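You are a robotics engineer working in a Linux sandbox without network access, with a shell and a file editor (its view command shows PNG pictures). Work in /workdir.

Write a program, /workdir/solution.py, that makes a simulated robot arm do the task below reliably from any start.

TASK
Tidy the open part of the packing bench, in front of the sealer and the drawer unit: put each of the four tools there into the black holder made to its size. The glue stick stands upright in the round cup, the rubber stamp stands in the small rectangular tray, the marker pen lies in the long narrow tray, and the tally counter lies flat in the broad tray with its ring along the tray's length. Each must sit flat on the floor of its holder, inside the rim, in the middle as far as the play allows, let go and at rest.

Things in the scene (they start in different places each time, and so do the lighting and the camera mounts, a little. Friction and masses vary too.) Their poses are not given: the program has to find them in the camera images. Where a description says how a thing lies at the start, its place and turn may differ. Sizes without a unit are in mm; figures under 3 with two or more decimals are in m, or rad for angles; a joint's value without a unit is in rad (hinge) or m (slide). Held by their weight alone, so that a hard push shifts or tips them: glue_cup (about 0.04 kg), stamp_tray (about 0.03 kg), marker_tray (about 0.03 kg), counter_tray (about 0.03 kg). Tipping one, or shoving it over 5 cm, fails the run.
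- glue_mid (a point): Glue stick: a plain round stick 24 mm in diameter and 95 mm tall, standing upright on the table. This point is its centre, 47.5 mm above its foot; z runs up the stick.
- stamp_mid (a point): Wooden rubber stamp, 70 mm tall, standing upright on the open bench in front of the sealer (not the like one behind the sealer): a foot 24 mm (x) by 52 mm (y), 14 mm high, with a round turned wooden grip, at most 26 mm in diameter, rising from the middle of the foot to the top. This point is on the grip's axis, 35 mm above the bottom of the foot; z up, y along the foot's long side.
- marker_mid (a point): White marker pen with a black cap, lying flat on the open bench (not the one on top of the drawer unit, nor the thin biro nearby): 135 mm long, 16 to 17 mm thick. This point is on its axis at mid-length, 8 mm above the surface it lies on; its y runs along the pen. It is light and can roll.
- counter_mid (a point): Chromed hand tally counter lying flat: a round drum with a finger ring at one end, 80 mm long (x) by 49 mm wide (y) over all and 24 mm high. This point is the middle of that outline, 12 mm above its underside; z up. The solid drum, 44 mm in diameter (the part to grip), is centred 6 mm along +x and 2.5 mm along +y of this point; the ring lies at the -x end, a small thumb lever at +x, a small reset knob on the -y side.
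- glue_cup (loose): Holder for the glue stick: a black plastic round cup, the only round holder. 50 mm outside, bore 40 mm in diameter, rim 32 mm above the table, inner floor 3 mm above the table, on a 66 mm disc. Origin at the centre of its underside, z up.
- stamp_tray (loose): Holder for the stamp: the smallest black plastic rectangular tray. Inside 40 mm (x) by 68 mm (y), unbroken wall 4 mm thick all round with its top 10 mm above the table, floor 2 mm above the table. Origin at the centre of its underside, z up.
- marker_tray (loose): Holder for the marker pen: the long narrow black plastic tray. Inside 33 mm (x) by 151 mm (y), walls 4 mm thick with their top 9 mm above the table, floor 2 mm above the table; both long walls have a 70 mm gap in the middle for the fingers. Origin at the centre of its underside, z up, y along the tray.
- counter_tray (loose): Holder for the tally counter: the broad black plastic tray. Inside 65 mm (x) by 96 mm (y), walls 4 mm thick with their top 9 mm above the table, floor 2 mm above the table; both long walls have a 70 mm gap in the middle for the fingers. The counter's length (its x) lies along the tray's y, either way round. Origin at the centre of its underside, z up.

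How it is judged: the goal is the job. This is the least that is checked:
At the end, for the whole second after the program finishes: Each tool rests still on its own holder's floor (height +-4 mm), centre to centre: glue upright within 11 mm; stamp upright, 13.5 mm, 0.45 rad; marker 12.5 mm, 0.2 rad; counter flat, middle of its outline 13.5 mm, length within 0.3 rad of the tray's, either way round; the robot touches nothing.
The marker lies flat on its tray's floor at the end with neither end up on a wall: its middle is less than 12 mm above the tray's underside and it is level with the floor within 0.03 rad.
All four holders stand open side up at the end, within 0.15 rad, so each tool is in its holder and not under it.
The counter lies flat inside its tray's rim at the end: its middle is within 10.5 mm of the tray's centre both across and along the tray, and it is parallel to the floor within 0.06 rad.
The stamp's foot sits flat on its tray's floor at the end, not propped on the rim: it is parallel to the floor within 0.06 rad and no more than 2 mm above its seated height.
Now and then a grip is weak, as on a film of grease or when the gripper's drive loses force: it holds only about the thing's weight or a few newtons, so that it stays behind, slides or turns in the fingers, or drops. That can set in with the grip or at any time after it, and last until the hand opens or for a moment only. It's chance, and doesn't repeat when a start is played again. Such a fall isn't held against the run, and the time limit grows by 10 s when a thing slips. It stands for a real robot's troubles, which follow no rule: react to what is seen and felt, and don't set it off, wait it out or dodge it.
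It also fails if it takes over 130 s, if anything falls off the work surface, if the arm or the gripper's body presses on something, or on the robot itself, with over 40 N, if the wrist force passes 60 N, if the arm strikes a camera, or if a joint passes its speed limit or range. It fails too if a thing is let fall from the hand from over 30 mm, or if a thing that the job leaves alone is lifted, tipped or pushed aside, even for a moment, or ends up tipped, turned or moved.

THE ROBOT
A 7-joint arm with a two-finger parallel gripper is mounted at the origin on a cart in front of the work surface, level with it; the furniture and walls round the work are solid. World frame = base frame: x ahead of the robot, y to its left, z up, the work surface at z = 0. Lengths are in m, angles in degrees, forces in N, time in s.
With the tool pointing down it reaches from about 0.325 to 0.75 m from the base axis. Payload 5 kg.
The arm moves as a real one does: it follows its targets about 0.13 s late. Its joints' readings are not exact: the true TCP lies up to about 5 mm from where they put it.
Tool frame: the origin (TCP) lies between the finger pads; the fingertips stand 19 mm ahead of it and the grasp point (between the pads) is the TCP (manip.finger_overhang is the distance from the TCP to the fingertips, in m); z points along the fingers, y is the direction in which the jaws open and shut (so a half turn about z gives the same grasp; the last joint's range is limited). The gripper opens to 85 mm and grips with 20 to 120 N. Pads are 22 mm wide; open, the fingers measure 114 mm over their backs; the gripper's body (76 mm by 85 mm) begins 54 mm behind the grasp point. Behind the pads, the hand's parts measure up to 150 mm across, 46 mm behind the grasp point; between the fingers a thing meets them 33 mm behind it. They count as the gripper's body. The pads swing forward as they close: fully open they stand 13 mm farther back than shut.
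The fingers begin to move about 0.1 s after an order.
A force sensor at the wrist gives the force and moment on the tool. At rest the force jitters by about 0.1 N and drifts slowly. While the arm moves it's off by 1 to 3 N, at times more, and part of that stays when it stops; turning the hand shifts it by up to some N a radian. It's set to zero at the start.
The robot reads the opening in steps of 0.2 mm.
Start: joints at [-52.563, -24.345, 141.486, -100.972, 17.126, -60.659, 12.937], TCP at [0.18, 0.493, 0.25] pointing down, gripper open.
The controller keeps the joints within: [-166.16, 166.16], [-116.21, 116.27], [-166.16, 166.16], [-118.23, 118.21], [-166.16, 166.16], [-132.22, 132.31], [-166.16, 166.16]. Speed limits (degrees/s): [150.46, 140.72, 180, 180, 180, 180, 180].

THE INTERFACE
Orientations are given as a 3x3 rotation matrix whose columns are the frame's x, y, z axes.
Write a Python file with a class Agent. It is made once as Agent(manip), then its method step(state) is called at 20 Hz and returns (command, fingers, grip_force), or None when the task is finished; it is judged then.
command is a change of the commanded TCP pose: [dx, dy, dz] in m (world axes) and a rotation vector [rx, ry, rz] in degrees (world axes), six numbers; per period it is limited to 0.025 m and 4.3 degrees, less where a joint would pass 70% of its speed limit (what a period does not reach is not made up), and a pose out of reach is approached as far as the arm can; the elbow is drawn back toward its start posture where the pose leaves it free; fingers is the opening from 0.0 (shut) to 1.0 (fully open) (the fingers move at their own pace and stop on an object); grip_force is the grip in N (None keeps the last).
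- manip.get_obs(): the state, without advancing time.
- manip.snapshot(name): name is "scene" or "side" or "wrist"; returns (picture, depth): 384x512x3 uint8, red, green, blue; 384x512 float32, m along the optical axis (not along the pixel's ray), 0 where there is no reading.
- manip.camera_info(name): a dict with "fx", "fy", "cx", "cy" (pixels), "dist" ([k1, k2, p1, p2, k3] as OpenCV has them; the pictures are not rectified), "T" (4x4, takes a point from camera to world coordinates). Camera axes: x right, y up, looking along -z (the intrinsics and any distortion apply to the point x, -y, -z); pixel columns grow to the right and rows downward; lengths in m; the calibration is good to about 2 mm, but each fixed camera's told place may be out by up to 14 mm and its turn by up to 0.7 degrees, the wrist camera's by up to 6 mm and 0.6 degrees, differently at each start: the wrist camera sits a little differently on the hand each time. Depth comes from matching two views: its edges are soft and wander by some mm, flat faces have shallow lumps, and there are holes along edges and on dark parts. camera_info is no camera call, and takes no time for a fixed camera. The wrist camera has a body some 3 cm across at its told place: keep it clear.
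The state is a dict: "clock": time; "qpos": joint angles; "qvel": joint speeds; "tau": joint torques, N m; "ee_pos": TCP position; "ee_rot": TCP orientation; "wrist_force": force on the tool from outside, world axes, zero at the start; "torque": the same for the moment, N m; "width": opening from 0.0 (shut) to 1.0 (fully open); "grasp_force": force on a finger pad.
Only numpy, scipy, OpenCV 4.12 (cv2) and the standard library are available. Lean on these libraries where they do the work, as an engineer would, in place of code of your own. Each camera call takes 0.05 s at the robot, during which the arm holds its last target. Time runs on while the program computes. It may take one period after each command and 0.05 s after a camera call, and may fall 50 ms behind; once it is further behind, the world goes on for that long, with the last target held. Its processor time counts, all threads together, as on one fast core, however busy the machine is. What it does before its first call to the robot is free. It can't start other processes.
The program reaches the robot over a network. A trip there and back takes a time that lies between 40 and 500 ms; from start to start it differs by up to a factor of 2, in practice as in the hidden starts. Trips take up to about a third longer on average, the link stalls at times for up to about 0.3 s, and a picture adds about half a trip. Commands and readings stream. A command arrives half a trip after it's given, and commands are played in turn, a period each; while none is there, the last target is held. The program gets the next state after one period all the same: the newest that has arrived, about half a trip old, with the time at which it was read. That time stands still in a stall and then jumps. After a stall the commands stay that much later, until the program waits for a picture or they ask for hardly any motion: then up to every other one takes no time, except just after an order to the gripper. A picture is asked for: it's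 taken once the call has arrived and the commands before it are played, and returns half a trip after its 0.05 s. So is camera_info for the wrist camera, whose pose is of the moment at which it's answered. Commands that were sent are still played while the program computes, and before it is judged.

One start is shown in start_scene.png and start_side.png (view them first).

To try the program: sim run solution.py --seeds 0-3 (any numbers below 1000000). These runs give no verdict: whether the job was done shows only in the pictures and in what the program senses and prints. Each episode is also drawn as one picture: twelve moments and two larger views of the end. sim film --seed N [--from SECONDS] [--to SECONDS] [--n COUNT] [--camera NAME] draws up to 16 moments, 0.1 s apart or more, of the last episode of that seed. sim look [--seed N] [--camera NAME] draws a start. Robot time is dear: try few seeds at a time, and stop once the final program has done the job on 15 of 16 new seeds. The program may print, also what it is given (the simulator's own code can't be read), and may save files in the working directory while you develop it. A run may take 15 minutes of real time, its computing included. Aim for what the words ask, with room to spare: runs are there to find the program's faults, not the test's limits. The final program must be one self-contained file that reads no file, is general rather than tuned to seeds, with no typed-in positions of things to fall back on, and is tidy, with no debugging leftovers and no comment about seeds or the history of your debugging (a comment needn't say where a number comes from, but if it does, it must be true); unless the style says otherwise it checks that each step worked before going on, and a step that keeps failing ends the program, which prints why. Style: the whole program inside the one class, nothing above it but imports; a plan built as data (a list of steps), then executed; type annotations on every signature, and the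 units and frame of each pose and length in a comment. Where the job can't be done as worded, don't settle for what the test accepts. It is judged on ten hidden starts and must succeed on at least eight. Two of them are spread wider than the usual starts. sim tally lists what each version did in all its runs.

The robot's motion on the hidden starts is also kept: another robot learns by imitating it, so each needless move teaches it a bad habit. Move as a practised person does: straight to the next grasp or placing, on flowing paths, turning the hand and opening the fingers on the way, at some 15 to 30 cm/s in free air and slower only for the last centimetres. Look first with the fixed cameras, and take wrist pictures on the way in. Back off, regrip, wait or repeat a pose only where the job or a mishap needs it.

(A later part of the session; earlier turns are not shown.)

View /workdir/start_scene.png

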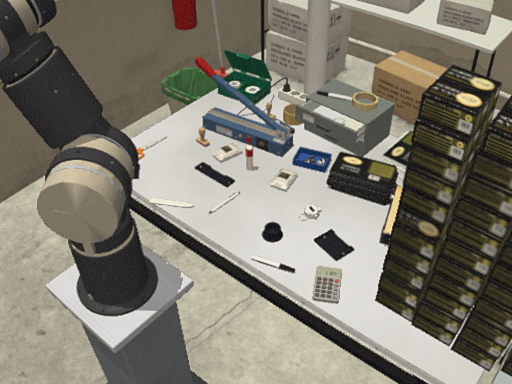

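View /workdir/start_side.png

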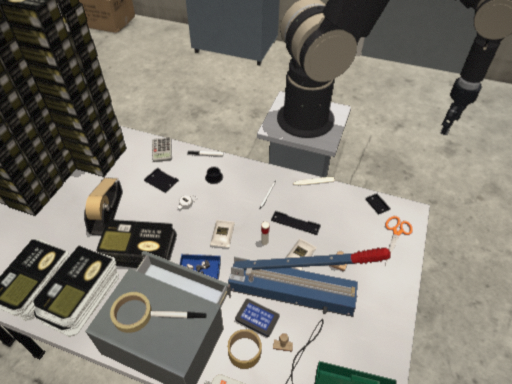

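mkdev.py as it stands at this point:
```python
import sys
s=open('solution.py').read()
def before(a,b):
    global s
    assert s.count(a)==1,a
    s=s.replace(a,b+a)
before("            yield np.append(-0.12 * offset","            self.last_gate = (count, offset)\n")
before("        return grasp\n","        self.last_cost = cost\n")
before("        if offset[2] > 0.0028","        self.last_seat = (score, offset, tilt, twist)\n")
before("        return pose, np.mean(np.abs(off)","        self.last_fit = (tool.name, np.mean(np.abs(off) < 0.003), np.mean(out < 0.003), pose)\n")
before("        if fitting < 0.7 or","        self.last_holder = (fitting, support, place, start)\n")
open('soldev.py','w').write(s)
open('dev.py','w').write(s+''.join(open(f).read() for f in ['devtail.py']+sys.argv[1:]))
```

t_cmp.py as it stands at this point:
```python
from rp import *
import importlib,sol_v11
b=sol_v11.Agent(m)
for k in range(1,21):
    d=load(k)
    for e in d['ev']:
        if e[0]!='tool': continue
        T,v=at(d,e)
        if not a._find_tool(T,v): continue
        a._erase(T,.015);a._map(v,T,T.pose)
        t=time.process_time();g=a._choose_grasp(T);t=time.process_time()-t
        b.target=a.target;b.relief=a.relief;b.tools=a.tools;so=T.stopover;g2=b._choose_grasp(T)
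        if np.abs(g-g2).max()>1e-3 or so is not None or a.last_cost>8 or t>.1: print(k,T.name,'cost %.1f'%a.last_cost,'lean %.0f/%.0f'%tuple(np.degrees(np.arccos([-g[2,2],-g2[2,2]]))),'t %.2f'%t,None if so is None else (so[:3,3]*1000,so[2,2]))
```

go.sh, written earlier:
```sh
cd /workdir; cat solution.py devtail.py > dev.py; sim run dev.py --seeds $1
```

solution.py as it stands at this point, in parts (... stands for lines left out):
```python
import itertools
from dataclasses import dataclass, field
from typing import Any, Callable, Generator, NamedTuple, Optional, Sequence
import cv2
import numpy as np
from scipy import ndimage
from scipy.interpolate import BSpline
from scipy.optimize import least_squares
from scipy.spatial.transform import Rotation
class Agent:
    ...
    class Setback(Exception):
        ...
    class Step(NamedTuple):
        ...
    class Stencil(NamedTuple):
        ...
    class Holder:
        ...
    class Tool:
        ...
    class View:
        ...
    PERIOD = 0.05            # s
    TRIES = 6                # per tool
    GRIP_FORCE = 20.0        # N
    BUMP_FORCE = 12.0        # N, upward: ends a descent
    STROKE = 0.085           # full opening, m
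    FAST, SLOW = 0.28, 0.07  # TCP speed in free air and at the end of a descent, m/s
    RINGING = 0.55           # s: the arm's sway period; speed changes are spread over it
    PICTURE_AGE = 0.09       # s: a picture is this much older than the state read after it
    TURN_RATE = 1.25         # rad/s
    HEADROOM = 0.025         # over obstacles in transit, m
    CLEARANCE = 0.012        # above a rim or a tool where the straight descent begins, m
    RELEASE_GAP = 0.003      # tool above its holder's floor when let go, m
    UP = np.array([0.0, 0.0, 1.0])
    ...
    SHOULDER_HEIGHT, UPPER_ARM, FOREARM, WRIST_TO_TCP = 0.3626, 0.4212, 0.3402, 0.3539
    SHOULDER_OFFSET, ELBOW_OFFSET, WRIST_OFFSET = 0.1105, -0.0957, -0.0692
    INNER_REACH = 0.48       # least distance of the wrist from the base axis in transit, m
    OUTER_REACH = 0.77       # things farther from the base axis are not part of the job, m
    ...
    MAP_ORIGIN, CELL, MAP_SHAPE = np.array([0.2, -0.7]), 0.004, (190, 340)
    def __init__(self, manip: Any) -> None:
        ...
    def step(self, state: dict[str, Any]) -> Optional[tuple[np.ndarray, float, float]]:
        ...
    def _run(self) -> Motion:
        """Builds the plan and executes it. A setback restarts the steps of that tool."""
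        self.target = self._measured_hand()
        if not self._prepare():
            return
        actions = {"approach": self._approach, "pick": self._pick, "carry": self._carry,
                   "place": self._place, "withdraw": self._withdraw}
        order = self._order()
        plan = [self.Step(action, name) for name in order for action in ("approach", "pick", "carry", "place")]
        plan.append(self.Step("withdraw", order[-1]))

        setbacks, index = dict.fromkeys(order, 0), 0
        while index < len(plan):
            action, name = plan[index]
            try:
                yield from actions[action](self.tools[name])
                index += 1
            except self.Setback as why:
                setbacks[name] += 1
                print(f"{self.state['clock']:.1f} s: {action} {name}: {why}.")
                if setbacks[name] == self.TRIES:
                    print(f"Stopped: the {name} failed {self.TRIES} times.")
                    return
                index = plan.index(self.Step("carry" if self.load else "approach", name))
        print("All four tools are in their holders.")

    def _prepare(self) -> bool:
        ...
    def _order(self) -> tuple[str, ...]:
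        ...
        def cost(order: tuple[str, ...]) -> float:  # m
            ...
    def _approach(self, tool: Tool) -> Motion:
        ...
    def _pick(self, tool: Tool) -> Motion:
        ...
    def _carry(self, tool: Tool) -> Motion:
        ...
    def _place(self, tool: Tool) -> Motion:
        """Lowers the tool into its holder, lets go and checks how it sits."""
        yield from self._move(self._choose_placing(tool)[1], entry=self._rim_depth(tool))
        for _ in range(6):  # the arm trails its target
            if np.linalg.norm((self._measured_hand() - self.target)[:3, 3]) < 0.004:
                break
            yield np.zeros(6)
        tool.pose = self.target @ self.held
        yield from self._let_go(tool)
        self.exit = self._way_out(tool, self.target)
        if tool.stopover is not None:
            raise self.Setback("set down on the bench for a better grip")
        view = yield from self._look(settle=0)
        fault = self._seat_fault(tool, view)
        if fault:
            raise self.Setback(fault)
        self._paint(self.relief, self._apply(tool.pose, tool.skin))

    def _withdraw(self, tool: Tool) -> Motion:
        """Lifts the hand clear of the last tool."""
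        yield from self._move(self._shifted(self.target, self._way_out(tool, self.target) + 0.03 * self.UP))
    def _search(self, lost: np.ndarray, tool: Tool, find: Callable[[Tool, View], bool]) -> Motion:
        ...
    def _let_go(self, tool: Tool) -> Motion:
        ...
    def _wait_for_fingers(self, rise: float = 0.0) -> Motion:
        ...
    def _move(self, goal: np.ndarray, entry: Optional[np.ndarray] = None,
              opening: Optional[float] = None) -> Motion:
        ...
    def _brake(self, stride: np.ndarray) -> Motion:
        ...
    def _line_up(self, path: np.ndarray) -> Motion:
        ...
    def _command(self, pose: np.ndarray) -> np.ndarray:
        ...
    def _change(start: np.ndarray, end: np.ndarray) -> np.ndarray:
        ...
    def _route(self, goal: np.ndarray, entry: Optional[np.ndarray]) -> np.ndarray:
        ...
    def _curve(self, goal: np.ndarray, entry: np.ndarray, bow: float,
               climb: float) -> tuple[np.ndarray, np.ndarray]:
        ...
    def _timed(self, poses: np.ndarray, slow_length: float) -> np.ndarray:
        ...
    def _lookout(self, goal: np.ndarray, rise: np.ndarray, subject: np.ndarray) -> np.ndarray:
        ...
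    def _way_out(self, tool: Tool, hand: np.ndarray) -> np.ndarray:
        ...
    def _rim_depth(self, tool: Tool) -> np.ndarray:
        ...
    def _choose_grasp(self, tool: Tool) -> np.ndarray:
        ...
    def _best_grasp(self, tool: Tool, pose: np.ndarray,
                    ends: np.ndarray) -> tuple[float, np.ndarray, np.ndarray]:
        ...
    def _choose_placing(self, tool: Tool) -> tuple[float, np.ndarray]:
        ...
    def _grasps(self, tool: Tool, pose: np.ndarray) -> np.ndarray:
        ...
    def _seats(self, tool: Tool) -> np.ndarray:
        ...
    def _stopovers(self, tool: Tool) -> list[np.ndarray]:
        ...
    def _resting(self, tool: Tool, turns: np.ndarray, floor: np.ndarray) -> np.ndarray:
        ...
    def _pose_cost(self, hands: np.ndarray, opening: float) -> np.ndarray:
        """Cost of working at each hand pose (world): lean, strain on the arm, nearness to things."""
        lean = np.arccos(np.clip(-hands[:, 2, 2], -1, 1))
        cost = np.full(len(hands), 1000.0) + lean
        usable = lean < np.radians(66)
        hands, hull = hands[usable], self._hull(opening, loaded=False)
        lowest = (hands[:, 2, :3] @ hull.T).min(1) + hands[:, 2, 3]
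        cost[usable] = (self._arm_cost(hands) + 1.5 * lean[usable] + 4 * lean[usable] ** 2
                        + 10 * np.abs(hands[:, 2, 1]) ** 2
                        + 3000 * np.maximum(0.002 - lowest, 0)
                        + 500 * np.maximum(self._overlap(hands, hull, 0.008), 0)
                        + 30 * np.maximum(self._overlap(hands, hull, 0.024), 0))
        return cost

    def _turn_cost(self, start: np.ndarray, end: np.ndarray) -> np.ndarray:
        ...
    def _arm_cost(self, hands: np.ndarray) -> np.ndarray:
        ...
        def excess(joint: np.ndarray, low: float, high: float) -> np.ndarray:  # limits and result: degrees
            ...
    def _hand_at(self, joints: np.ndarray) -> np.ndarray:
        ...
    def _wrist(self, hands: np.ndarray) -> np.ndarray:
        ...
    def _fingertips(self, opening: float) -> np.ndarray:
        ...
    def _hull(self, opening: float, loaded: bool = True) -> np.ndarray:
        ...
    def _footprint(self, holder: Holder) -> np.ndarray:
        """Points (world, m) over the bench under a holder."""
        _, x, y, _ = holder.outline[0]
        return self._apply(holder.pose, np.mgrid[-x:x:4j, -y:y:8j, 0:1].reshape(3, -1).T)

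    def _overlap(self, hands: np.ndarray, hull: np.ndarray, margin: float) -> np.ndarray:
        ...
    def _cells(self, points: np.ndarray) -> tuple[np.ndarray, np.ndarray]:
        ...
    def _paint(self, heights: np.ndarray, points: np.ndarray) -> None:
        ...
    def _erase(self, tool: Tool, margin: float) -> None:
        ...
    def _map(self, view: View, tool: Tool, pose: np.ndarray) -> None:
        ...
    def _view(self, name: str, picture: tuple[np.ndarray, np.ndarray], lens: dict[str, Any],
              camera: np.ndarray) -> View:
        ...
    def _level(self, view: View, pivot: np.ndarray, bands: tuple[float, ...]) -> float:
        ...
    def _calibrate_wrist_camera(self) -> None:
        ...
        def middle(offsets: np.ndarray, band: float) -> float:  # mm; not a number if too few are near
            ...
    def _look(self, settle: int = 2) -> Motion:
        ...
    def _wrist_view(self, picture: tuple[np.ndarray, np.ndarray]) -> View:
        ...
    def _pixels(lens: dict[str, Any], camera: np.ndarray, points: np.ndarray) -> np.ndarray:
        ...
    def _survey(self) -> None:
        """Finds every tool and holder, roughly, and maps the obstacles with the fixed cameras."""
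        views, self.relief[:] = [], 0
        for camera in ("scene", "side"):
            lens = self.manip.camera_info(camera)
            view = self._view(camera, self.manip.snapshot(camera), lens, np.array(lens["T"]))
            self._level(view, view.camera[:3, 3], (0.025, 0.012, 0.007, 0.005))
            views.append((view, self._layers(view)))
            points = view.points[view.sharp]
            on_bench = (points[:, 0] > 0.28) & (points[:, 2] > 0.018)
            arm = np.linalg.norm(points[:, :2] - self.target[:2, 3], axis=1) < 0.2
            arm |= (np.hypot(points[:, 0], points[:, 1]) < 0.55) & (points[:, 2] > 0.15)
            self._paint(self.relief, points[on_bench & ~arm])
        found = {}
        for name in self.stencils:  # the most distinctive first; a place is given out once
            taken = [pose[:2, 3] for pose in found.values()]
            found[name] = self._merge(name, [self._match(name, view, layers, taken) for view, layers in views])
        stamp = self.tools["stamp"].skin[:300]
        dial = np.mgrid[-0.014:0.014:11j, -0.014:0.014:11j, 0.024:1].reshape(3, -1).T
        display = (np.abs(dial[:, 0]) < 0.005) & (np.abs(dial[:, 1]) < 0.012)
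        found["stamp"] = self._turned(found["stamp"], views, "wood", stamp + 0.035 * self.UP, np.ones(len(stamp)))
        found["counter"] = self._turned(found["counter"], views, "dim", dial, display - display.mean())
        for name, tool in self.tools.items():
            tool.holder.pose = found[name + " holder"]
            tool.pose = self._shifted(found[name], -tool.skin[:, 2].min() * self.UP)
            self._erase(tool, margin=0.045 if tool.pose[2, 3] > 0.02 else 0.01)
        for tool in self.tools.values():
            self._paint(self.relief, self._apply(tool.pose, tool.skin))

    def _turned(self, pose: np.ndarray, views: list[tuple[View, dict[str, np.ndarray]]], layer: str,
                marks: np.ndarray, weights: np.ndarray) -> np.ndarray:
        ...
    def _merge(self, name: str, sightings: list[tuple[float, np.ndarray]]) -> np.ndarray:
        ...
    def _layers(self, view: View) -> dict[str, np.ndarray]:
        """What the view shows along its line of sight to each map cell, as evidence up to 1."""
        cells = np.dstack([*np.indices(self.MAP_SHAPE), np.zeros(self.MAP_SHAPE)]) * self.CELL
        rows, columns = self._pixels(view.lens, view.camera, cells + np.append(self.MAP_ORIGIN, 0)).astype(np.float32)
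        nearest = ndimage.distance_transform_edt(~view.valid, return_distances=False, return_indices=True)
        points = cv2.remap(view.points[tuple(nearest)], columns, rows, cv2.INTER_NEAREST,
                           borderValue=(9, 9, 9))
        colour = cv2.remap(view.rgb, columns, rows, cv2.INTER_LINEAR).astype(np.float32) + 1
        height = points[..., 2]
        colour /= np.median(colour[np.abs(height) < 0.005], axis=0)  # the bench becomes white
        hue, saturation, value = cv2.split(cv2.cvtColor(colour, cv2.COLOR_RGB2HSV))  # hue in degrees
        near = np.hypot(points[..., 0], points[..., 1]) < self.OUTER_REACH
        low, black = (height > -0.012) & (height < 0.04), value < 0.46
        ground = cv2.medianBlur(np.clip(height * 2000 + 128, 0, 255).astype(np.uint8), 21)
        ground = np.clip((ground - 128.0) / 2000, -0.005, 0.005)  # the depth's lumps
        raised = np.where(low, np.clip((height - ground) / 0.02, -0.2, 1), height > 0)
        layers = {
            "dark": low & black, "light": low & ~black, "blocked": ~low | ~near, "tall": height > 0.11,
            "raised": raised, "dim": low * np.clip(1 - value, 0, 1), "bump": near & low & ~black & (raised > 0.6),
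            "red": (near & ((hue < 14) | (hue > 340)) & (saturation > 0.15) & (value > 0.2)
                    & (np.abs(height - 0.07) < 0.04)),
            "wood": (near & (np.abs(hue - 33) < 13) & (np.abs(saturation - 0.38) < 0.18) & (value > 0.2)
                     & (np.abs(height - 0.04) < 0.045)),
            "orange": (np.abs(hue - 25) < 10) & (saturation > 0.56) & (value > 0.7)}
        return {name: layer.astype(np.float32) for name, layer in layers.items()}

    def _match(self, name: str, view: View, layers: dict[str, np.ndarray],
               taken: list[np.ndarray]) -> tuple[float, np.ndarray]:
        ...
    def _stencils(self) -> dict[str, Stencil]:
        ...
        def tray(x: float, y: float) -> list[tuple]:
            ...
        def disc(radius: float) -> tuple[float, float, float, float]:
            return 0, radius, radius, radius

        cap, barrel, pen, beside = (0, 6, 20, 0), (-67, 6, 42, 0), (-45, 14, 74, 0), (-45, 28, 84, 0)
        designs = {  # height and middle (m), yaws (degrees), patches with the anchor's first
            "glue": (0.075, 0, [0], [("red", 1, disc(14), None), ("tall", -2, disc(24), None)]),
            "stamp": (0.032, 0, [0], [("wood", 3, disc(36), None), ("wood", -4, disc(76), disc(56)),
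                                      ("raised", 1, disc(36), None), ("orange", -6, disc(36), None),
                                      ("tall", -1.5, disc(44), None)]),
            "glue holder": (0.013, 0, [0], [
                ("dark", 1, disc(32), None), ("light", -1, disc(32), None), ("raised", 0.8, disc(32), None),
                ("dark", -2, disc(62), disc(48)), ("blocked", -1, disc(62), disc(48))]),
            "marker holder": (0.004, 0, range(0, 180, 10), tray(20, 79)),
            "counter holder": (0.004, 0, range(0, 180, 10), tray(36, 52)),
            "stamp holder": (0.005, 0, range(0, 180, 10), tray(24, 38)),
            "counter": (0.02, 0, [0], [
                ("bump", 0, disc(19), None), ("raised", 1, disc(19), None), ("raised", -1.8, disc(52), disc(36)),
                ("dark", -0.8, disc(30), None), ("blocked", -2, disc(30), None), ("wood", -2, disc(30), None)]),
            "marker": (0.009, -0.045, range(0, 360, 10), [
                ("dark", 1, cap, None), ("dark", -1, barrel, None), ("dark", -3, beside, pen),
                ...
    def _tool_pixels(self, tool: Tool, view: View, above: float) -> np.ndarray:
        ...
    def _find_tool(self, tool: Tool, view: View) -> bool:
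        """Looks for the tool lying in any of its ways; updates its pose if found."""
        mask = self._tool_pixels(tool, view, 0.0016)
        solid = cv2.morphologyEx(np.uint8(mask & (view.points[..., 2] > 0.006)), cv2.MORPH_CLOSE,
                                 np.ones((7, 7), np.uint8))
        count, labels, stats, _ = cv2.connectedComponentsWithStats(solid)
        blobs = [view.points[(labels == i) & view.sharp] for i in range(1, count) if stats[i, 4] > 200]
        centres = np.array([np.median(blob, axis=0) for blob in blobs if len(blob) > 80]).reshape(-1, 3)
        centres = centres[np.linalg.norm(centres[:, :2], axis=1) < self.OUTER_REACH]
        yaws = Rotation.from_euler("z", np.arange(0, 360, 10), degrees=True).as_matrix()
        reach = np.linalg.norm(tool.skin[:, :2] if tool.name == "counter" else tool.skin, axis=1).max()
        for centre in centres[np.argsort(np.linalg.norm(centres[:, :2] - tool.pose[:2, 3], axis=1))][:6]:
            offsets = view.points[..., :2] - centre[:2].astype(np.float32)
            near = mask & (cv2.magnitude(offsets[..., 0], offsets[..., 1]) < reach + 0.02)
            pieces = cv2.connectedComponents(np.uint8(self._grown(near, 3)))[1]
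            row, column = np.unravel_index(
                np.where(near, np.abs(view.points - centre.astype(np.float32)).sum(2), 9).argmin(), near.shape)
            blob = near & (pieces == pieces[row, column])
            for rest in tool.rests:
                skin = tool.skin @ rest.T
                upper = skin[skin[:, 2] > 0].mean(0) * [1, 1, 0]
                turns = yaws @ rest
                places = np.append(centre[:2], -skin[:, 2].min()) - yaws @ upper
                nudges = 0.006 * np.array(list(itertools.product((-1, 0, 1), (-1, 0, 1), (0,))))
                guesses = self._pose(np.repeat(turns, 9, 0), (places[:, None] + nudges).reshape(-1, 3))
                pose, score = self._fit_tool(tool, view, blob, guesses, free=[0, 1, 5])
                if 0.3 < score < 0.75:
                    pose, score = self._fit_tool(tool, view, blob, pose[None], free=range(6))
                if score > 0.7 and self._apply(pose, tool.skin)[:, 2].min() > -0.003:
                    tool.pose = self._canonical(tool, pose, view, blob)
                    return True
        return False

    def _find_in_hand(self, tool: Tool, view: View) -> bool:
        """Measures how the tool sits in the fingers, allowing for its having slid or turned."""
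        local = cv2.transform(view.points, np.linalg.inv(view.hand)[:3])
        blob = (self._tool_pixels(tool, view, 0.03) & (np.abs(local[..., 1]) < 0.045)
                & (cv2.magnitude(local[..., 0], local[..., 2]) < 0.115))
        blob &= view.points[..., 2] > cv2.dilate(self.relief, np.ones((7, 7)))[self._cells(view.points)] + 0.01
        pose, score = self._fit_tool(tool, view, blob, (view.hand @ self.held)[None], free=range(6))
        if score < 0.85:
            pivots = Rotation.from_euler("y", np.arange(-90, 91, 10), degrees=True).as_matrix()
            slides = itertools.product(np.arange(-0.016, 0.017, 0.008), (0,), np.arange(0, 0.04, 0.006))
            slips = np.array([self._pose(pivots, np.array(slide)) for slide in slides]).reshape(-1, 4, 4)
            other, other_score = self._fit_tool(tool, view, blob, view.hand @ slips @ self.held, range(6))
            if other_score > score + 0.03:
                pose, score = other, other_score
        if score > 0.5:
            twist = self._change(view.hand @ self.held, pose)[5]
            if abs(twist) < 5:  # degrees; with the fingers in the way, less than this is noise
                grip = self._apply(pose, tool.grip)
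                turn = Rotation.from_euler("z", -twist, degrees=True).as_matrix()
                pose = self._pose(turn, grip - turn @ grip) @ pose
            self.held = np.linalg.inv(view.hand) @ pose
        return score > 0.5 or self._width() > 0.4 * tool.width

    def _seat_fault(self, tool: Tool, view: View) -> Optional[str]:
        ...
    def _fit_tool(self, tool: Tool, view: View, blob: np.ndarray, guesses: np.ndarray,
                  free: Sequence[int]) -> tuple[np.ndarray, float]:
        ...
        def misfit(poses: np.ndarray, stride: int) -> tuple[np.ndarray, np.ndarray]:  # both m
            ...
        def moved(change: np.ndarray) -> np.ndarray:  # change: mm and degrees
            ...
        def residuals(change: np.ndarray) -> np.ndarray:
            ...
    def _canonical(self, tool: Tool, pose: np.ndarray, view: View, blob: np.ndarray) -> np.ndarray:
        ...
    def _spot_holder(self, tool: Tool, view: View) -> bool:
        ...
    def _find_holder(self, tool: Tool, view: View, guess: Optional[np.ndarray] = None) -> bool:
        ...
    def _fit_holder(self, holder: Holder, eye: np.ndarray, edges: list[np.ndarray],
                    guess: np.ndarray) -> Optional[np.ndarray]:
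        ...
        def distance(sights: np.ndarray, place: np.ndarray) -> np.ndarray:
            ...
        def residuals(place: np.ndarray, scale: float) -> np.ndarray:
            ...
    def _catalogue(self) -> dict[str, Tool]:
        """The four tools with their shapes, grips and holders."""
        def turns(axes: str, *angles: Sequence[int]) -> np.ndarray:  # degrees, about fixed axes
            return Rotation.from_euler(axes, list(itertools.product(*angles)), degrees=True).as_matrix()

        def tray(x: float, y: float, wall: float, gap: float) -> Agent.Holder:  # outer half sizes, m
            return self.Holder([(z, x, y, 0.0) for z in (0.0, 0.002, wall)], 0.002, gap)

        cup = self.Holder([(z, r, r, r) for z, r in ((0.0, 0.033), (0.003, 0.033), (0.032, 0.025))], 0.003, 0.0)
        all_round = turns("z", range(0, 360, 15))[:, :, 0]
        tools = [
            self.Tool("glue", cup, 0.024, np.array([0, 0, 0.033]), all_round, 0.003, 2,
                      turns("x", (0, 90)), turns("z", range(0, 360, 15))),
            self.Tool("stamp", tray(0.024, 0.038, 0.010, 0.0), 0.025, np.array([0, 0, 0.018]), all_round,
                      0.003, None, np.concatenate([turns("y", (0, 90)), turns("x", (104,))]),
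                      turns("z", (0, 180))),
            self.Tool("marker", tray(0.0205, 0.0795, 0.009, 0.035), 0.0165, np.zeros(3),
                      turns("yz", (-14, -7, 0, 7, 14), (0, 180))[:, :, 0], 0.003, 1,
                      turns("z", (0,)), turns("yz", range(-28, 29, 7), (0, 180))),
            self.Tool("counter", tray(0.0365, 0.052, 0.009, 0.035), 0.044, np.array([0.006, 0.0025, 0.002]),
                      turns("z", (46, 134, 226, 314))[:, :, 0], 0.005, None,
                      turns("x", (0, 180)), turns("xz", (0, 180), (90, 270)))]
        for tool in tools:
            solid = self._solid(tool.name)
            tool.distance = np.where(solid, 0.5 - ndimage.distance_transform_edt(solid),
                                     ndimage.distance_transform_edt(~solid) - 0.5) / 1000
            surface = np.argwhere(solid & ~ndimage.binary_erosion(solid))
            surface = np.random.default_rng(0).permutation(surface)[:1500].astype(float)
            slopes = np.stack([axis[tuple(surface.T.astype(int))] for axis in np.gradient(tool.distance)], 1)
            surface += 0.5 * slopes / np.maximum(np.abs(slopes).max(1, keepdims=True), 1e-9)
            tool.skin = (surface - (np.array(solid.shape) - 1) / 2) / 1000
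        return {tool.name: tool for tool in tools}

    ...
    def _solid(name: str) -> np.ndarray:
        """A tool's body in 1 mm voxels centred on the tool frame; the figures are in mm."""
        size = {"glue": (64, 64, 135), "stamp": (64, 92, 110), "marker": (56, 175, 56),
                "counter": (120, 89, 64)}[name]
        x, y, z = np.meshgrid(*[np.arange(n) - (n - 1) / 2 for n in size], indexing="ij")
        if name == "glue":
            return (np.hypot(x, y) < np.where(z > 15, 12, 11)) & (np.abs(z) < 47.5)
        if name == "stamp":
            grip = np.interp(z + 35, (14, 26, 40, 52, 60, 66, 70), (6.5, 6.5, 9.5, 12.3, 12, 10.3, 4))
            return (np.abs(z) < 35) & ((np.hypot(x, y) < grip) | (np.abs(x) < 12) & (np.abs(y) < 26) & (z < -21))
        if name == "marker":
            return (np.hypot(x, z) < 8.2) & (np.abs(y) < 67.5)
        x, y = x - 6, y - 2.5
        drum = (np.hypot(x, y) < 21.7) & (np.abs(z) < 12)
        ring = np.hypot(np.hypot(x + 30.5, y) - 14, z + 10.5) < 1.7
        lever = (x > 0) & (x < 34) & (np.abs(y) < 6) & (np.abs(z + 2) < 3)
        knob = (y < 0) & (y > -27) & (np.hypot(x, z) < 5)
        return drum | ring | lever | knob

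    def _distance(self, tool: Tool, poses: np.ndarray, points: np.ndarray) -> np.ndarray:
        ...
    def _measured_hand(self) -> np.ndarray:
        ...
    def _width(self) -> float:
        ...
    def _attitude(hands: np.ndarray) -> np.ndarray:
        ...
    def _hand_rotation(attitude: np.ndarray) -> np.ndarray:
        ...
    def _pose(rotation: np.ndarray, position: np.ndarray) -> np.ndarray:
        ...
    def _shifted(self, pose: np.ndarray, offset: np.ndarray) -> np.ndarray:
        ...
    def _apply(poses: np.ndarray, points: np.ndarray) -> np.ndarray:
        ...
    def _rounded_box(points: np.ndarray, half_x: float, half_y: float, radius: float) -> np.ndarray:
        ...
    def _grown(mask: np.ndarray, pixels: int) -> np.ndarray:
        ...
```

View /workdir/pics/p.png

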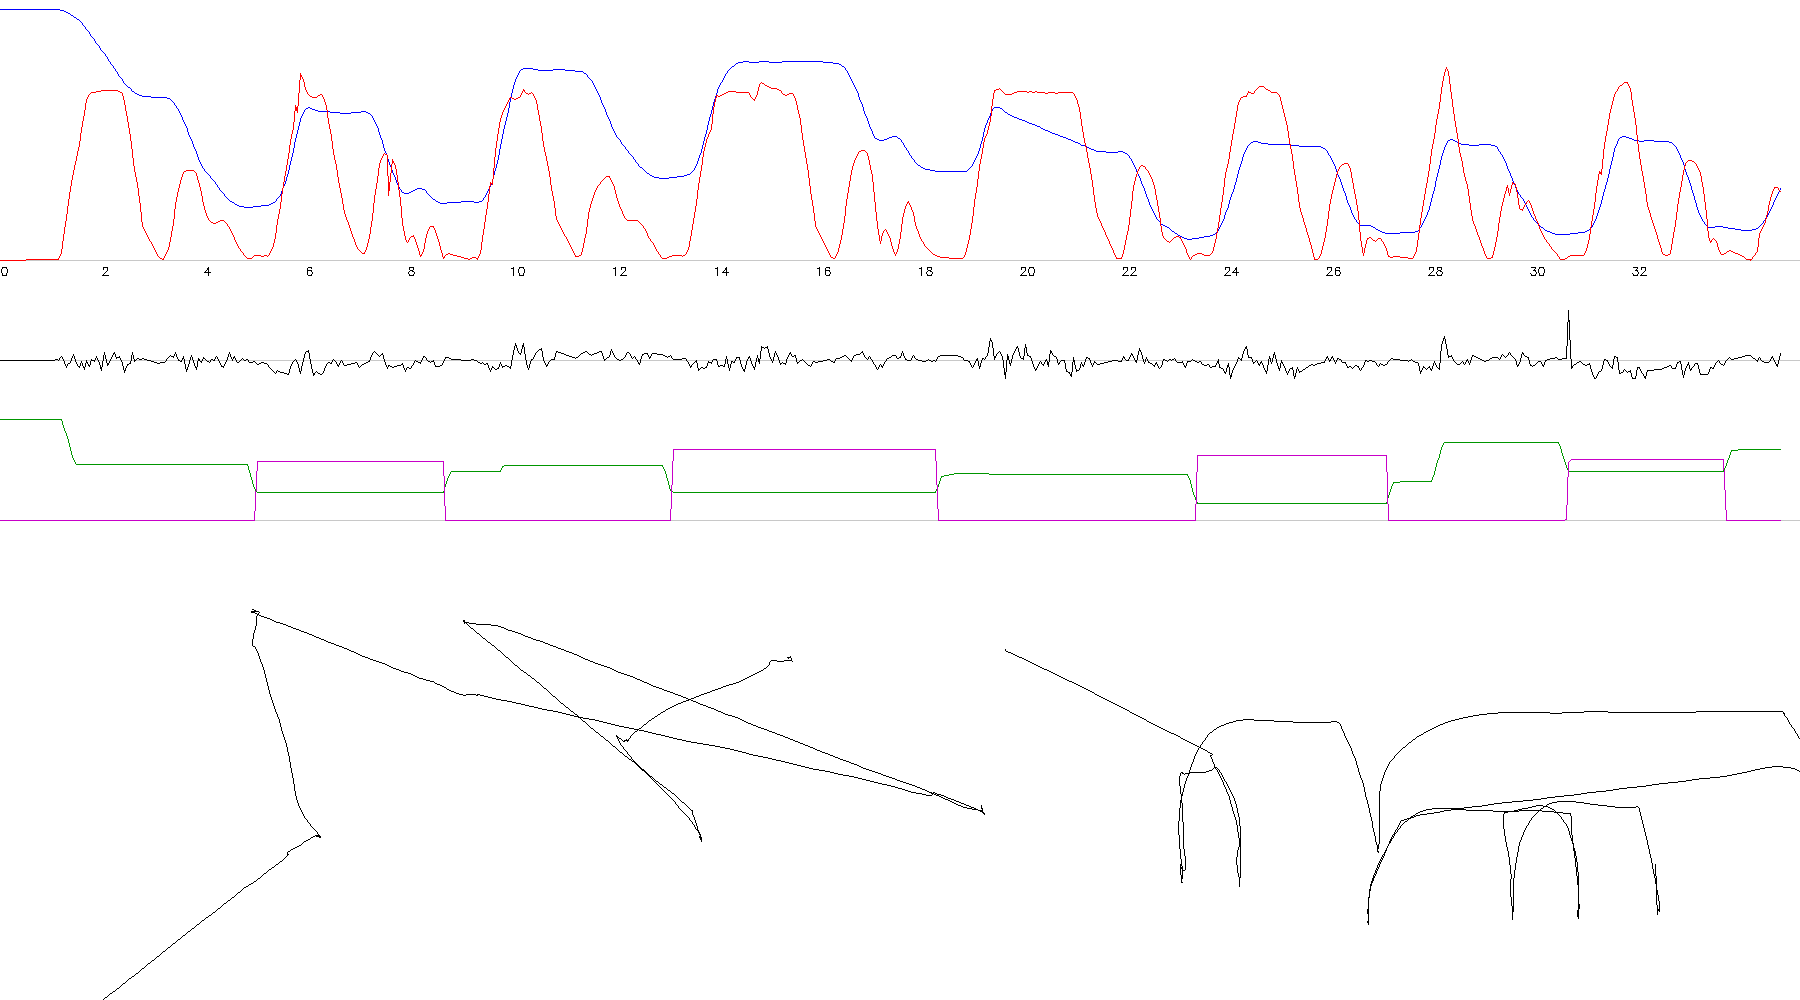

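```bash
cd /workdir && cat > p17.py <<'EOF'
s=open('solution.py').read()
def rep(a,b,n=1):
    global s
    assert s.count(a)==n,(a,s.count(a))
    s=s.replace(a,b)
rep('''        self._paint(self.relief, self._apply(tool.pose, tool.skin))

    def _withdraw''','''        self._paint(self.relief, self._apply(tool.pose, tool.skin))
        miss = np.linalg.norm((tool.pose - tool.holder.pose)[:2, 3])
        print(f"{self.state['clock']:.1f} s: the {tool.name} is seated, {miss * 1000:.1f} mm off centre.")

    def _withdraw''')
rep('''        plan = [self.Step(action, name) for name in order for action in ("approach", "pick", "carry", "place")]
''','''        plan = [self.Step(action, name)
                for name in order for action in ("approach", "pick", "carry", "place")]
''')
rep('''            found[name] = self._merge(name, [self._match(name, view, layers, taken) for view, layers in views])
''','''            sightings = [self._match(name, view, layers, taken) for view, layers in views]
            found[name] = self._merge(name, sightings)
''')
rep('''        stamp = self.tools["stamp"].skin[:300]
        dial = np.mgrid[-0.014:0.014:11j, -0.014:0.014:11j, 0.024:1].reshape(3, -1).T
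''','''        # Marks that give the yaw, m from the bench under the tool: the stamp's body, the counter's top.
        stamp = self.tools["stamp"].skin[:300] + 0.035 * self.UP
        dial = np.mgrid[-0.014:0.014:11j, -0.014:0.014:11j, 0.024:1].reshape(3, -1).T
''')
rep('''"wood", stamp + 0.035 * self.UP, np.ones''','''"wood", stamp, np.ones''')
rep('''        rows, columns = self._pixels(view.lens, view.camera, cells + np.append(self.MAP_ORIGIN, 0)).astype(np.float32)
''','''        cells[..., :2] += self.MAP_ORIGIN
        rows, columns = self._pixels(view.lens, view.camera, cells).astype(np.float32)
''')
rep('''            "raised": raised, "dim": low * np.clip(1 - value, 0, 1), "bump": near & low & ~black & (raised > 0.6),
''','''            "raised": raised, "dim": low * np.clip(1 - value, 0, 1),
            "bump": near & low & ~black & (raised > 0.6),
''')
rep('''                ("bump", 0, disc(19), None), ("raised", 1, disc(19), None), ("raised", -1.8, disc(52), disc(36)),
                ("dark", -0.8, disc(30), None), ("blocked", -2, disc(30), None), ("wood", -2, disc(30), None)]),
''','''                ("bump", 0, disc(19), None), ("raised", 1, disc(19), None),
                ("raised", -1.8, disc(52), disc(36)), ("dark", -0.8, disc(30), None),
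                ("blocked", -2, disc(30), None), ("wood", -2, disc(30), None)]),
''')
rep('''        blob &= view.points[..., 2] > cv2.dilate(self.relief, np.ones((7, 7)))[self._cells(view.points)] + 0.01
''','''        obstacles = cv2.dilate(self.relief, np.ones((7, 7)))[self._cells(view.points)]
        blob &= view.points[..., 2] > obstacles + 0.01
''')
rep('''        cup = self.Holder([(z, r, r, r) for z, r in ((0.0, 0.033), (0.003, 0.033), (0.032, 0.025))], 0.003, 0.0)
''','''        cup_profile = ((0.0, 0.033), (0.003, 0.033), (0.032, 0.025))  # (z, radius), m
        cup = self.Holder([(z, r, r, r) for z, r in cup_profile], 0.003, 0.0)
''')
rep('''            return (np.abs(z) < 35) & ((np.hypot(x, y) < grip) | (np.abs(x) < 12) & (np.abs(y) < 26) & (z < -21))
''','''            foot = (np.abs(x) < 12) & (np.abs(y) < 26) & (z < -21)
            return (np.abs(z) < 35) & ((np.hypot(x, y) < grip) | foot)
''')
rep('''            row, column = np.unravel_index(
                np.where(near, np.abs(view.points - centre.astype(np.float32)).sum(2), 9).argmin(), near.shape)
            blob = near & (pieces == pieces[row, column])
''','''            nearest = np.where(near, np.abs(view.points - centre.astype(np.float32)).sum(2), 9).argmin()
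            blob = near & (pieces == pieces.flat[nearest])
''')
rep('''        """Finds every tool and holder''','''        """Finds every tool and holder''')
rep('''        """Points (world, m) over the bench under a holder."""''','''        """Points (world, m) on the bench under a holder."""''')
rep('''        """Cost of working at each hand pose (world): lean, strain on the arm, nearness to things."""''',
'''        """Cost of each hand pose (world) at an opening (m): lean, strain on the arm, nearness to things."""''')
open('solution.py','w').write(s)
EOF
python3 p17.py; python3 mkdev.py; awk 'length>110{print FILENAME":"FNR": "length}' solution.py; python3 - <<'EOF'
import ast
t=ast.parse(open('/workdir/solution.py').read())
for n in ast.walk(t):
    if isinstance(n,ast.Lambda): print('lambda',n.lineno)
    if isinstance(n,ast.FunctionDef):
        if n.returns is None or any(a.annotation is None and a.arg!='self' for a in n.args.args): print('annot',n.name)
        names={x.id for x in ast.walk(n) if isinstance(x,ast.Name) and isinstance(x.ctx,ast.Load)}
        st={x.id for x in ast.walk(n) if isinstance(x,ast.Name) and isinstance(x.ctx,ast.Store)}|{a.arg for a in n.args.args}
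        if st-names-{'_','self'}: print('unused',n.name,st-names-{'_','self'})
print([type(n).__name__ for n in t.body])
EOF
grep -n -i "seed\|debug\|last_" solution.py; python3 t_cmp.py 2>&1 | tail -8; sed -n 128,275p solution.py
```

```text
['Import', 'ImportFrom', 'ImportFrom', 'Import', 'Import', 'ImportFrom', 'ImportFrom', 'ImportFrom', 'ImportFrom', 'ClassDef']
18 glue cost 8.4 lean 40/40 t 0.03 None
18 glue cost 8.4 lean 40/40 t 0.02 None
19 counter cost 17.9 lean 30/30 t 0.07 None
19 glue cost 8.5 lean 40/40 t 0.04 None
19 glue cost 8.5 lean 40/40 t 0.02 None
19 stamp cost 14.3 lean 47/25 t 0.01 None
20 glue cost 9.6 lean 45/45 t 0.04 None
20 glue cost 9.5 lean 45/45 t 0.02 None
    # ------------------------------------------------------------------ the plan

    def _run(self) -> Motion:
        """Builds the plan and executes it. A setback restarts the steps of that tool."""
        self.target = self._measured_hand()
        if not self._prepare():
            return
        actions = {"approach": self._approach, "pick": self._pick, "carry": self._carry,
                   "place": self._place, "withdraw": self._withdraw}
        order = self._order()
        plan = [self.Step(action, name)
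                for name in order for action in ("approach", "pick", "carry", "place")]
        plan.append(self.Step("withdraw", order[-1]))

        setbacks, index = dict.fromkeys(order, 0), 0
        while index < len(plan):
            action, name = plan[index]
            try:
                yield from actions[action](self.tools[name])
                index += 1
            except self.Setback as why:
                setbacks[name] += 1
                print(f"{self.state['clock']:.1f} s: {action} {name}: {why}.")
                if setbacks[name] == self.TRIES:
                    print(f"Stopped: the {name} failed {self.TRIES} times.")
                    return
                index = plan.index(self.Step("carry" if self.load else "approach", name))
        print("All four tools are in their holders.")

    def _prepare(self) -> bool:
        """Surveys the bench and calibrates the wrist camera before moving. Says if that worked."""
        for _ in range(self.TRIES):
            try:
                self._survey()
                self._calibrate_wrist_camera()
                return True
            except self.Setback as why:
                print(f"First look: {why}.")
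        print(f"Stopped: the first look failed {self.TRIES} times.")
        return False

    def _order(self) -> tuple[str, ...]:
        """The order with the shortest empty travel and no work right beside a tall tool."""
        def cost(order: tuple[str, ...]) -> float:  # m
            here, total = self.target[:2, 3], 0.0
            tall = {name: self.tools[name].pose[:2, 3] for name in ("glue", "stamp")}
            for name in order:
                start, end = self.tools[name].pose[:2, 3], self.tools[name].holder.pose[:2, 3]
                total += np.linalg.norm(start - here)
                for other, site in itertools.product(tall.keys() - {name}, (start, end)):
                    total += 20 * max(0.0, 0.11 - np.linalg.norm(tall[other] - site))
                if name in tall:
                    tall[name] = end
                here = end
            return total
        return min(itertools.permutations(self.tools), key=cost)

    # ------------------------------------------------------------------ the steps

    def _approach(self, tool: Tool) -> Motion:
        """Moves over the tool, measures it and chooses the grasp."""
        self._erase(tool, margin=0.02)
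        grasp = self._choose_grasp(tool)
        rise = self._way_out(tool, grasp) + 0.06 * self.UP
        subject = self._apply(tool.pose, tool.skin[:40])
        yield from self._move(self._lookout(grasp, rise, subject), opening=tool.width + 0.022)
        view = yield from self._look()
        if not self._find_tool(tool, view):
            view = yield from self._search(tool.pose, tool, self._find_tool)
        for _ in range(12):  # a round tool that fell may still be rolling
            if not tool.dropped or tool.axis is None or abs(tool.pose[2, tool.axis]) > 0.9:
                break
            before = tool.pose[:3, 3].copy()
            view = yield from self._look(settle=4)
            if not self._find_tool(tool, view):
                raise self.Setback("it rolled out of sight")
            tool.dropped = np.linalg.norm(tool.pose[:3, 3] - before) > 0.0015
        self._erase(tool, margin=0.015)
        self._map(view, tool, tool.pose)
        self.grasp = self._choose_grasp(tool)

    def _pick(self, tool: Tool) -> Motion:
        """Descends round the tool and closes on it."""
        yield from self._move(self.grasp, entry=self._way_out(tool, self.grasp))
        self.opening = 0.0
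        yield from self._wait_for_fingers(rise=0.006)  # closing pads would press the tool down
        if not 0.5 * tool.width < self._width() < tool.width + 0.008:
            closed_to = self._width()
            yield from self._let_go(tool)
            raise self.Setback(f"the fingers closed to {closed_to * 1000:.0f} mm")
        self.load, self.held = tool, np.linalg.inv(self._measured_hand()) @ tool.pose
        self.exit = np.linalg.norm(self.exit) * self.UP

    def _carry(self, tool: Tool) -> Motion:
        """Takes the tool over its holder and measures both."""
        cost, placing = self._choose_placing(tool)
        rise, expected = self._rim_depth(tool) + 0.07 * self.UP, self.held
        subject = self._footprint(tool.holder) if tool.stopover is None else tool.stopover[:, :3, 3]
        yield from self._move(self._lookout(placing, rise, subject))
        view = yield from self._look()
        if not self._find_in_hand(tool, view):
            tool.pose[:2, 3], tool.dropped = view.hand[:2, 3], True
            self.load = None
            raise self.Setback("it is not in the hand")
        if tool.stopover is None and not self._find_holder(tool, view):
            view = yield from self._search(tool.holder.pose, tool, self._spot_holder)
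        self._map(view, tool, view.hand @ self.held)
        pivot = abs(self._change(expected, self.held)[4])  # about the jaws' axis, degrees
        if pivot > 20 and self._choose_placing(tool)[0] > cost + 20:
            tool.stopover, self.held = self._stopovers(tool)[0], expected  # the bench will turn it back

    def _place(self, tool: Tool) -> Motion:
        """Lowers the tool into its holder, lets go and checks how it sits."""
        yield from self._move(self._choose_placing(tool)[1], entry=self._rim_depth(tool))
        for _ in range(6):  # the arm trails its target
            if np.linalg.norm((self._measured_hand() - self.target)[:3, 3]) < 0.004:
                break
            yield np.zeros(6)
        tool.pose = self.target @ self.held
        yield from self._let_go(tool)
        self.exit = self._way_out(tool, self.target)
        if tool.stopover is not None:
            raise self.Setback("set down on the bench for a better grip")
        view = yield from self._look(settle=0)
        fault = self._seat_fault(tool, view)
        if fault:
            raise self.Setback(fault)
        self._paint(self.relief, self._apply(tool.pose, tool.skin))
        miss = np.linalg.norm((tool.pose - tool.holder.pose)[:2, 3])
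        print(f"{self.state['clock']:.1f} s: the {tool.name} is seated, {miss * 1000:.1f} mm off centre.")

    def _withdraw(self, tool: Tool) -> Motion:
        """Lifts the hand clear of the last tool."""
        yield from self._move(self._shifted(self.target, self._way_out(tool, self.target) + 0.03 * self.UP))

    def _search(self, lost: np.ndarray, tool: Tool, find: Callable[[Tool, View], bool]) -> Motion:
        """Looks from farther back, then along the bench, nearest to `lost` (a pose, world) first.

        Returns the view in which `find` succeeded.
        """
        bearings = np.radians([-25, -3, 18, 38])
        spots = np.column_stack([0.56 * np.cos(bearings), 0.56 * np.sin(bearings), np.full(4, 0.22)])
        sweep = self._pose(self._hand_rotation(np.outer(bearings, self.UP)), spots)
        sweep = sweep[np.argsort(np.linalg.norm(spots - lost[:3, 3], axis=1))]
        for pose in (self._shifted(self.target, -0.09 * self.target[:3, 2]), *sweep):
            yield from self._move(pose)
            view = yield from self._look()
            if find(tool, view):
```

```bash
cd /workdir && sim run solution.py --seeds 100-103
```

```text
seed 100: ran (90.08 s, 7.08 s of it while the program computed)
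  peaks (forces smoothed over 0.04 s; joint_speed as a share of its limit): {'wrist_N': 2.53, 'joint_speed': 0.4}
  printed:
    7.7 s: the counter is seated, 3.9 mm off centre.
    14.2 s: the marker is seated, 1.1 mm off centre.
    21.2 s: the stamp is seated, 0.9 mm off centre.
    34.2 s: pick glue: the fingers closed to 0 mm.
    44.0 s: approach glue: a search of the bench did not find it.
    55.2 s: approach glue: a search of the bench did not find it.
    66.3 s: approach glue: a search of the bench did not find it.
    77.6 s: approach glue: a search of the bench did not find it.
    88.6 s: approach glue: a search of the bench did not find it.
    Stopped: the glue failed 6 times.
seed 101: ran (79.63 s, 1.55 s of it while the program computed)
  peaks (forces smoothed over 0.04 s; joint_speed as a share of its limit): {'wrist_N': 2.5, 'joint_speed': 0.57}
  printed:
    13.4 s: place marker: it sits 11 mm off centre, turned 0.04 rad.
    23.2 s: place marker: it sits 10 mm off centre, turned 0.00 rad.
    33.6 s: place marker: it sits 10 mm off centre, turned 0.01 rad.
    43.4 s: place marker: it sits 10 mm off centre, turned 0.01 rad.
    53.0 s: the marker is seated, 3.1 mm off centre.
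    59.8 s: the glue is seated, 1.3 mm off centre.
    68.6 s: the stamp is seated, 0.9 mm off centre.
    77.6 s: the counter is seated, 0.3 mm off centre.
    All four tools are in their holders.
seed 102: ran (39.49 s, 0.62 s of it while the program computed)
  peaks (forces smoothed over 0.04 s; joint_speed as a share of its limit): {'wrist_N': 3.23, 'joint_speed': 0.35}
  printed:
    5.6 s: carry counter: it slipped out of the fingers.
    13.4 s: the counter is seated, 1.6 mm off centre.
    22.8 s: the glue is seated, 2.9 mm off centre.
    30.2 s: the marker is seated, 2.4 mm off centre.
    37.3 s: the stamp is seated, 0.6 mm off centre.
    All four tools are in their holders.
seed 103: ran (34.81 s, 0.74 s of it while the program computed)
  peaks (forces smoothed over 0.04 s; joint_speed as a share of its limit): {'wrist_N': 2.29, 'joint_speed': 0.32}
  printed:
    8.5 s: the counter is seated, 3.4 mm off centre.
    16.7 s: the marker is seated, 1.3 mm off centre.
    24.2 s: the stamp is seated, 1.0 mm off centre.
    32.6 s: the glue is seated, 0.3 mm off centre.
    All four tools are in their holders.
seed 100 drawn, picture: /workdir/pics/film_41_100.png
seed 101 drawn, picture: /workdir/pics/film_41_101.png
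seed 102 drawn, picture: /workdir/pics/film_41_102.png
seed 103 drawn, picture: /workdir/pics/film_41_103.png
4 run
```

View /workdir/pics/film_41_100.png

View /workdir/pics/film_41_101.png

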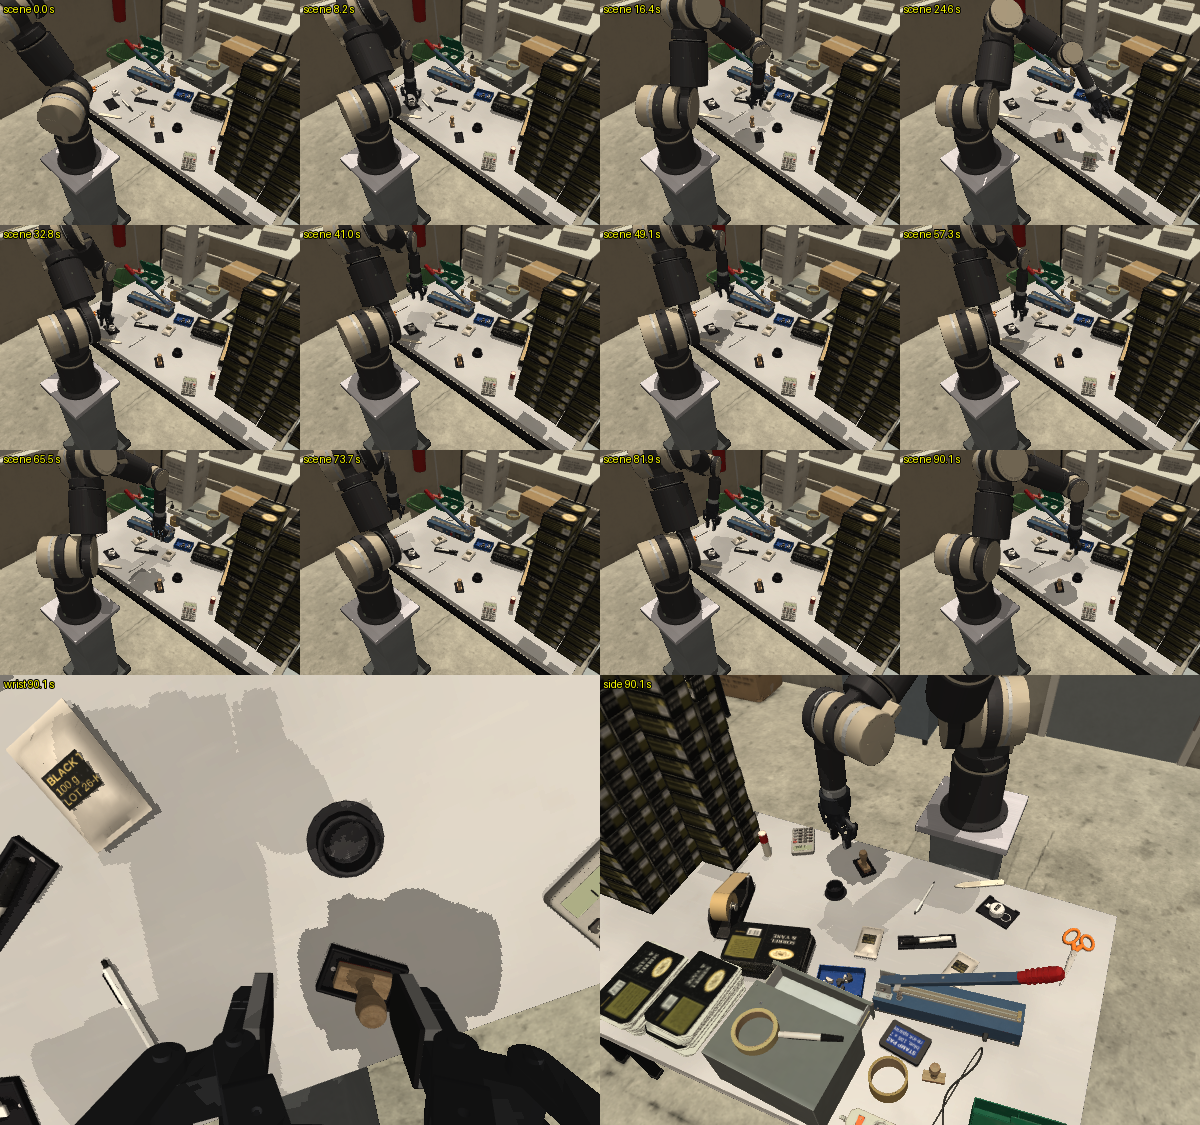

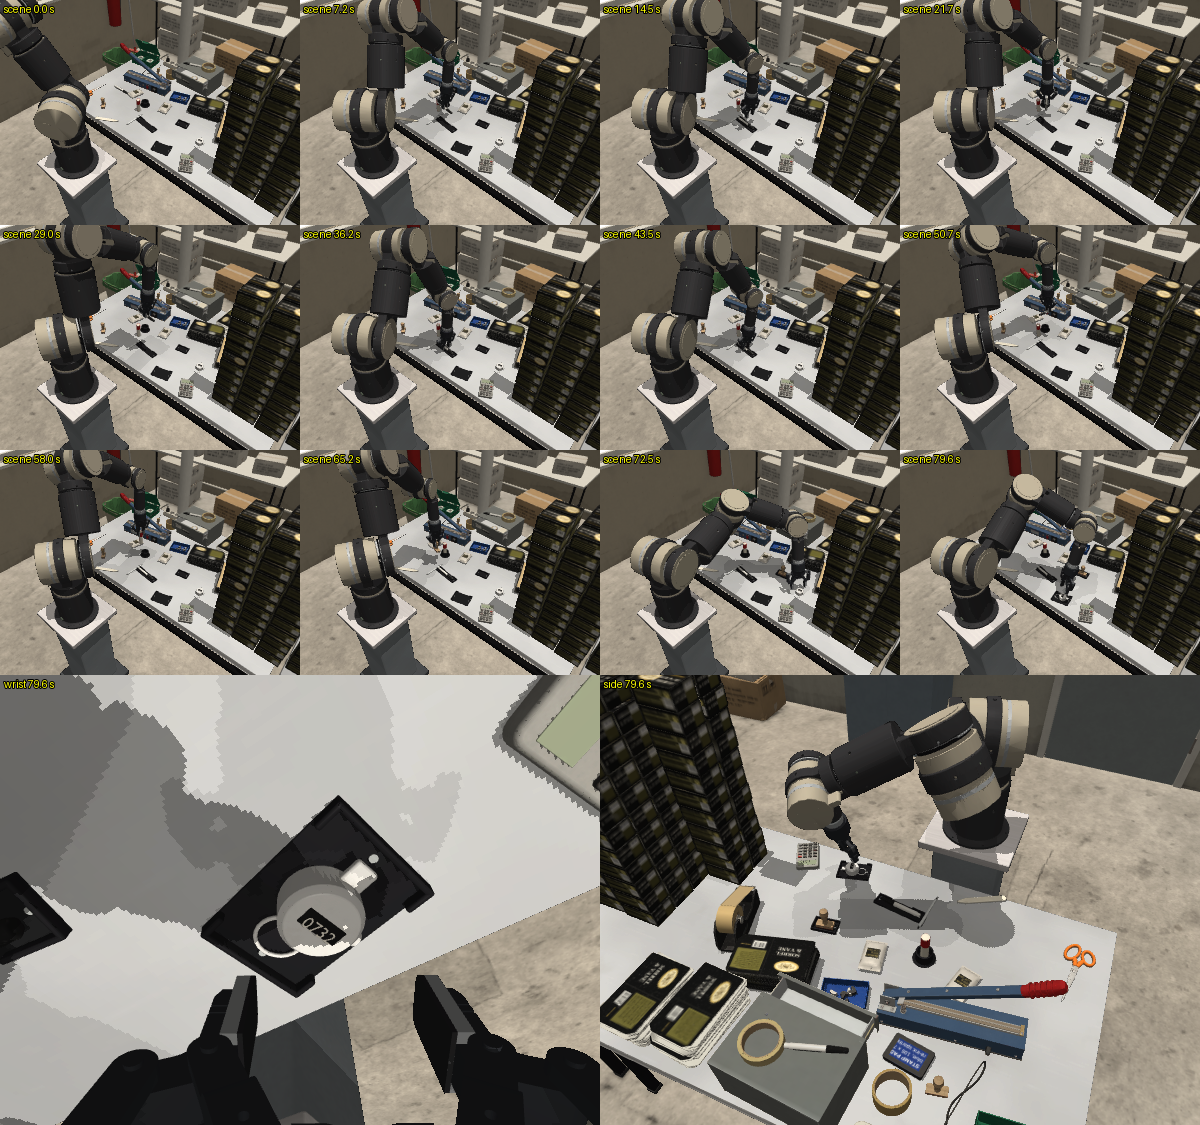

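```bash
cd /workdir && cat > early.py <<'EOF'
    def _order(s):
        o = super()._order(); first = 'glue' if s.tools['counter'].pose[1, 3] > 0 else 'marker'
        s._p({n: (t.pose[:2, 3] * 1000, t.holder.pose[:2, 3] * 1000) for n, t in s.tools.items()})
        return (first,)
    TRIES = 2
    def _search(s, lost, tool, find):
        yield from s._move(s._shifted(s.target, -0.09 * s.target[:3, 2]))
        view = yield from s._look()
        if find(tool, view): return view
        s.TRIES = 1
        raise s.Setback('DEV no search')
EOF
bash go.sh 100-101 early.py
```

```text
seed 100: ran (8.23 s, 0.46 s of it while the program computed)
  peaks (forces smoothed over 0.04 s; joint_speed as a share of its limit): {'wrist_N': 1.41, 'joint_speed': 0.22}
  printed:
      0.0 {'glue': (array([ 462.9, -550.4]), array([ 525.4, -278.2])), 'stamp': (array([ 456.5, -134.7]), array([ 398.3, -242.2])), 'marker': (array([479.7, 104.5]), array([593.6,  36.8])), 'counter': (array([513.3, 250.3]), array([420.2, 190.3]))}
      0.0   grasp cost 23.3 lean 40 stopover None
      5.7 find glue False [ 462.9 -550.4   47.5] moved [0. 0.] zz 1.00 dyaw 0 fit 0.94 0.98 lag [-0.7  0.4  0.2]
      6.8 find glue False [ 462.9 -550.4   47.5] moved [0. 0.] zz 1.00 dyaw 0 fit 0.88 0.93 lag [2.6 1.9 0.5]
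    6.8 s: approach glue: DEV no search.
    Stopped: the glue failed 1 times.
    saved r023
seed 101: ran (10.02 s, 0.45 s of it while the program computed)
  peaks (forces smoothed over 0.04 s; joint_speed as a share of its limit): {'wrist_N': 1.0, 'joint_speed': 0.28}
  printed:
      0.0 {'glue': (array([528.9,  29.1]), array([598.7,  44.1])), 'stamp': (array([406.2, 244.4]), array([ 607.5, -264.2])), 'marker': (array([611.8, 291.4]), array([458.1, -94.7])), 'counter': (array([ 546.9, -425.8]), array([ 370.4, -290. ]))}
      3.2 find marker True [612.8 266.4   8. ] moved [  1. -25.] zz 1.00 dyaw 8 fit 1.00 1.00 lag [-0.2 -2.  -1.1]
      7.5   held True [ 0.2  0.4 -1. ] [-2.1 -0.5  0.1] fit 1.00 1.00 w 14.6 lag [-0.1  0.2  0.4]
      7.5   holder False [458.1 -94.7] moved [0. 0.] 1.00 0
      8.6   holder False [458.1 -94.7] moved [0. 0.] 0.95 3
      8.6   holder False [458.1 -94.7] moved [0. 0.] 0.95 3
    8.6 s: carry marker: DEV no search.
    Stopped: the marker failed 1 times.
    saved r024
seed 100 drawn, picture: /workdir/pics/film_43_100.png
seed 101 drawn, picture: /workdir/pics/film_43_101.png
2 run
```

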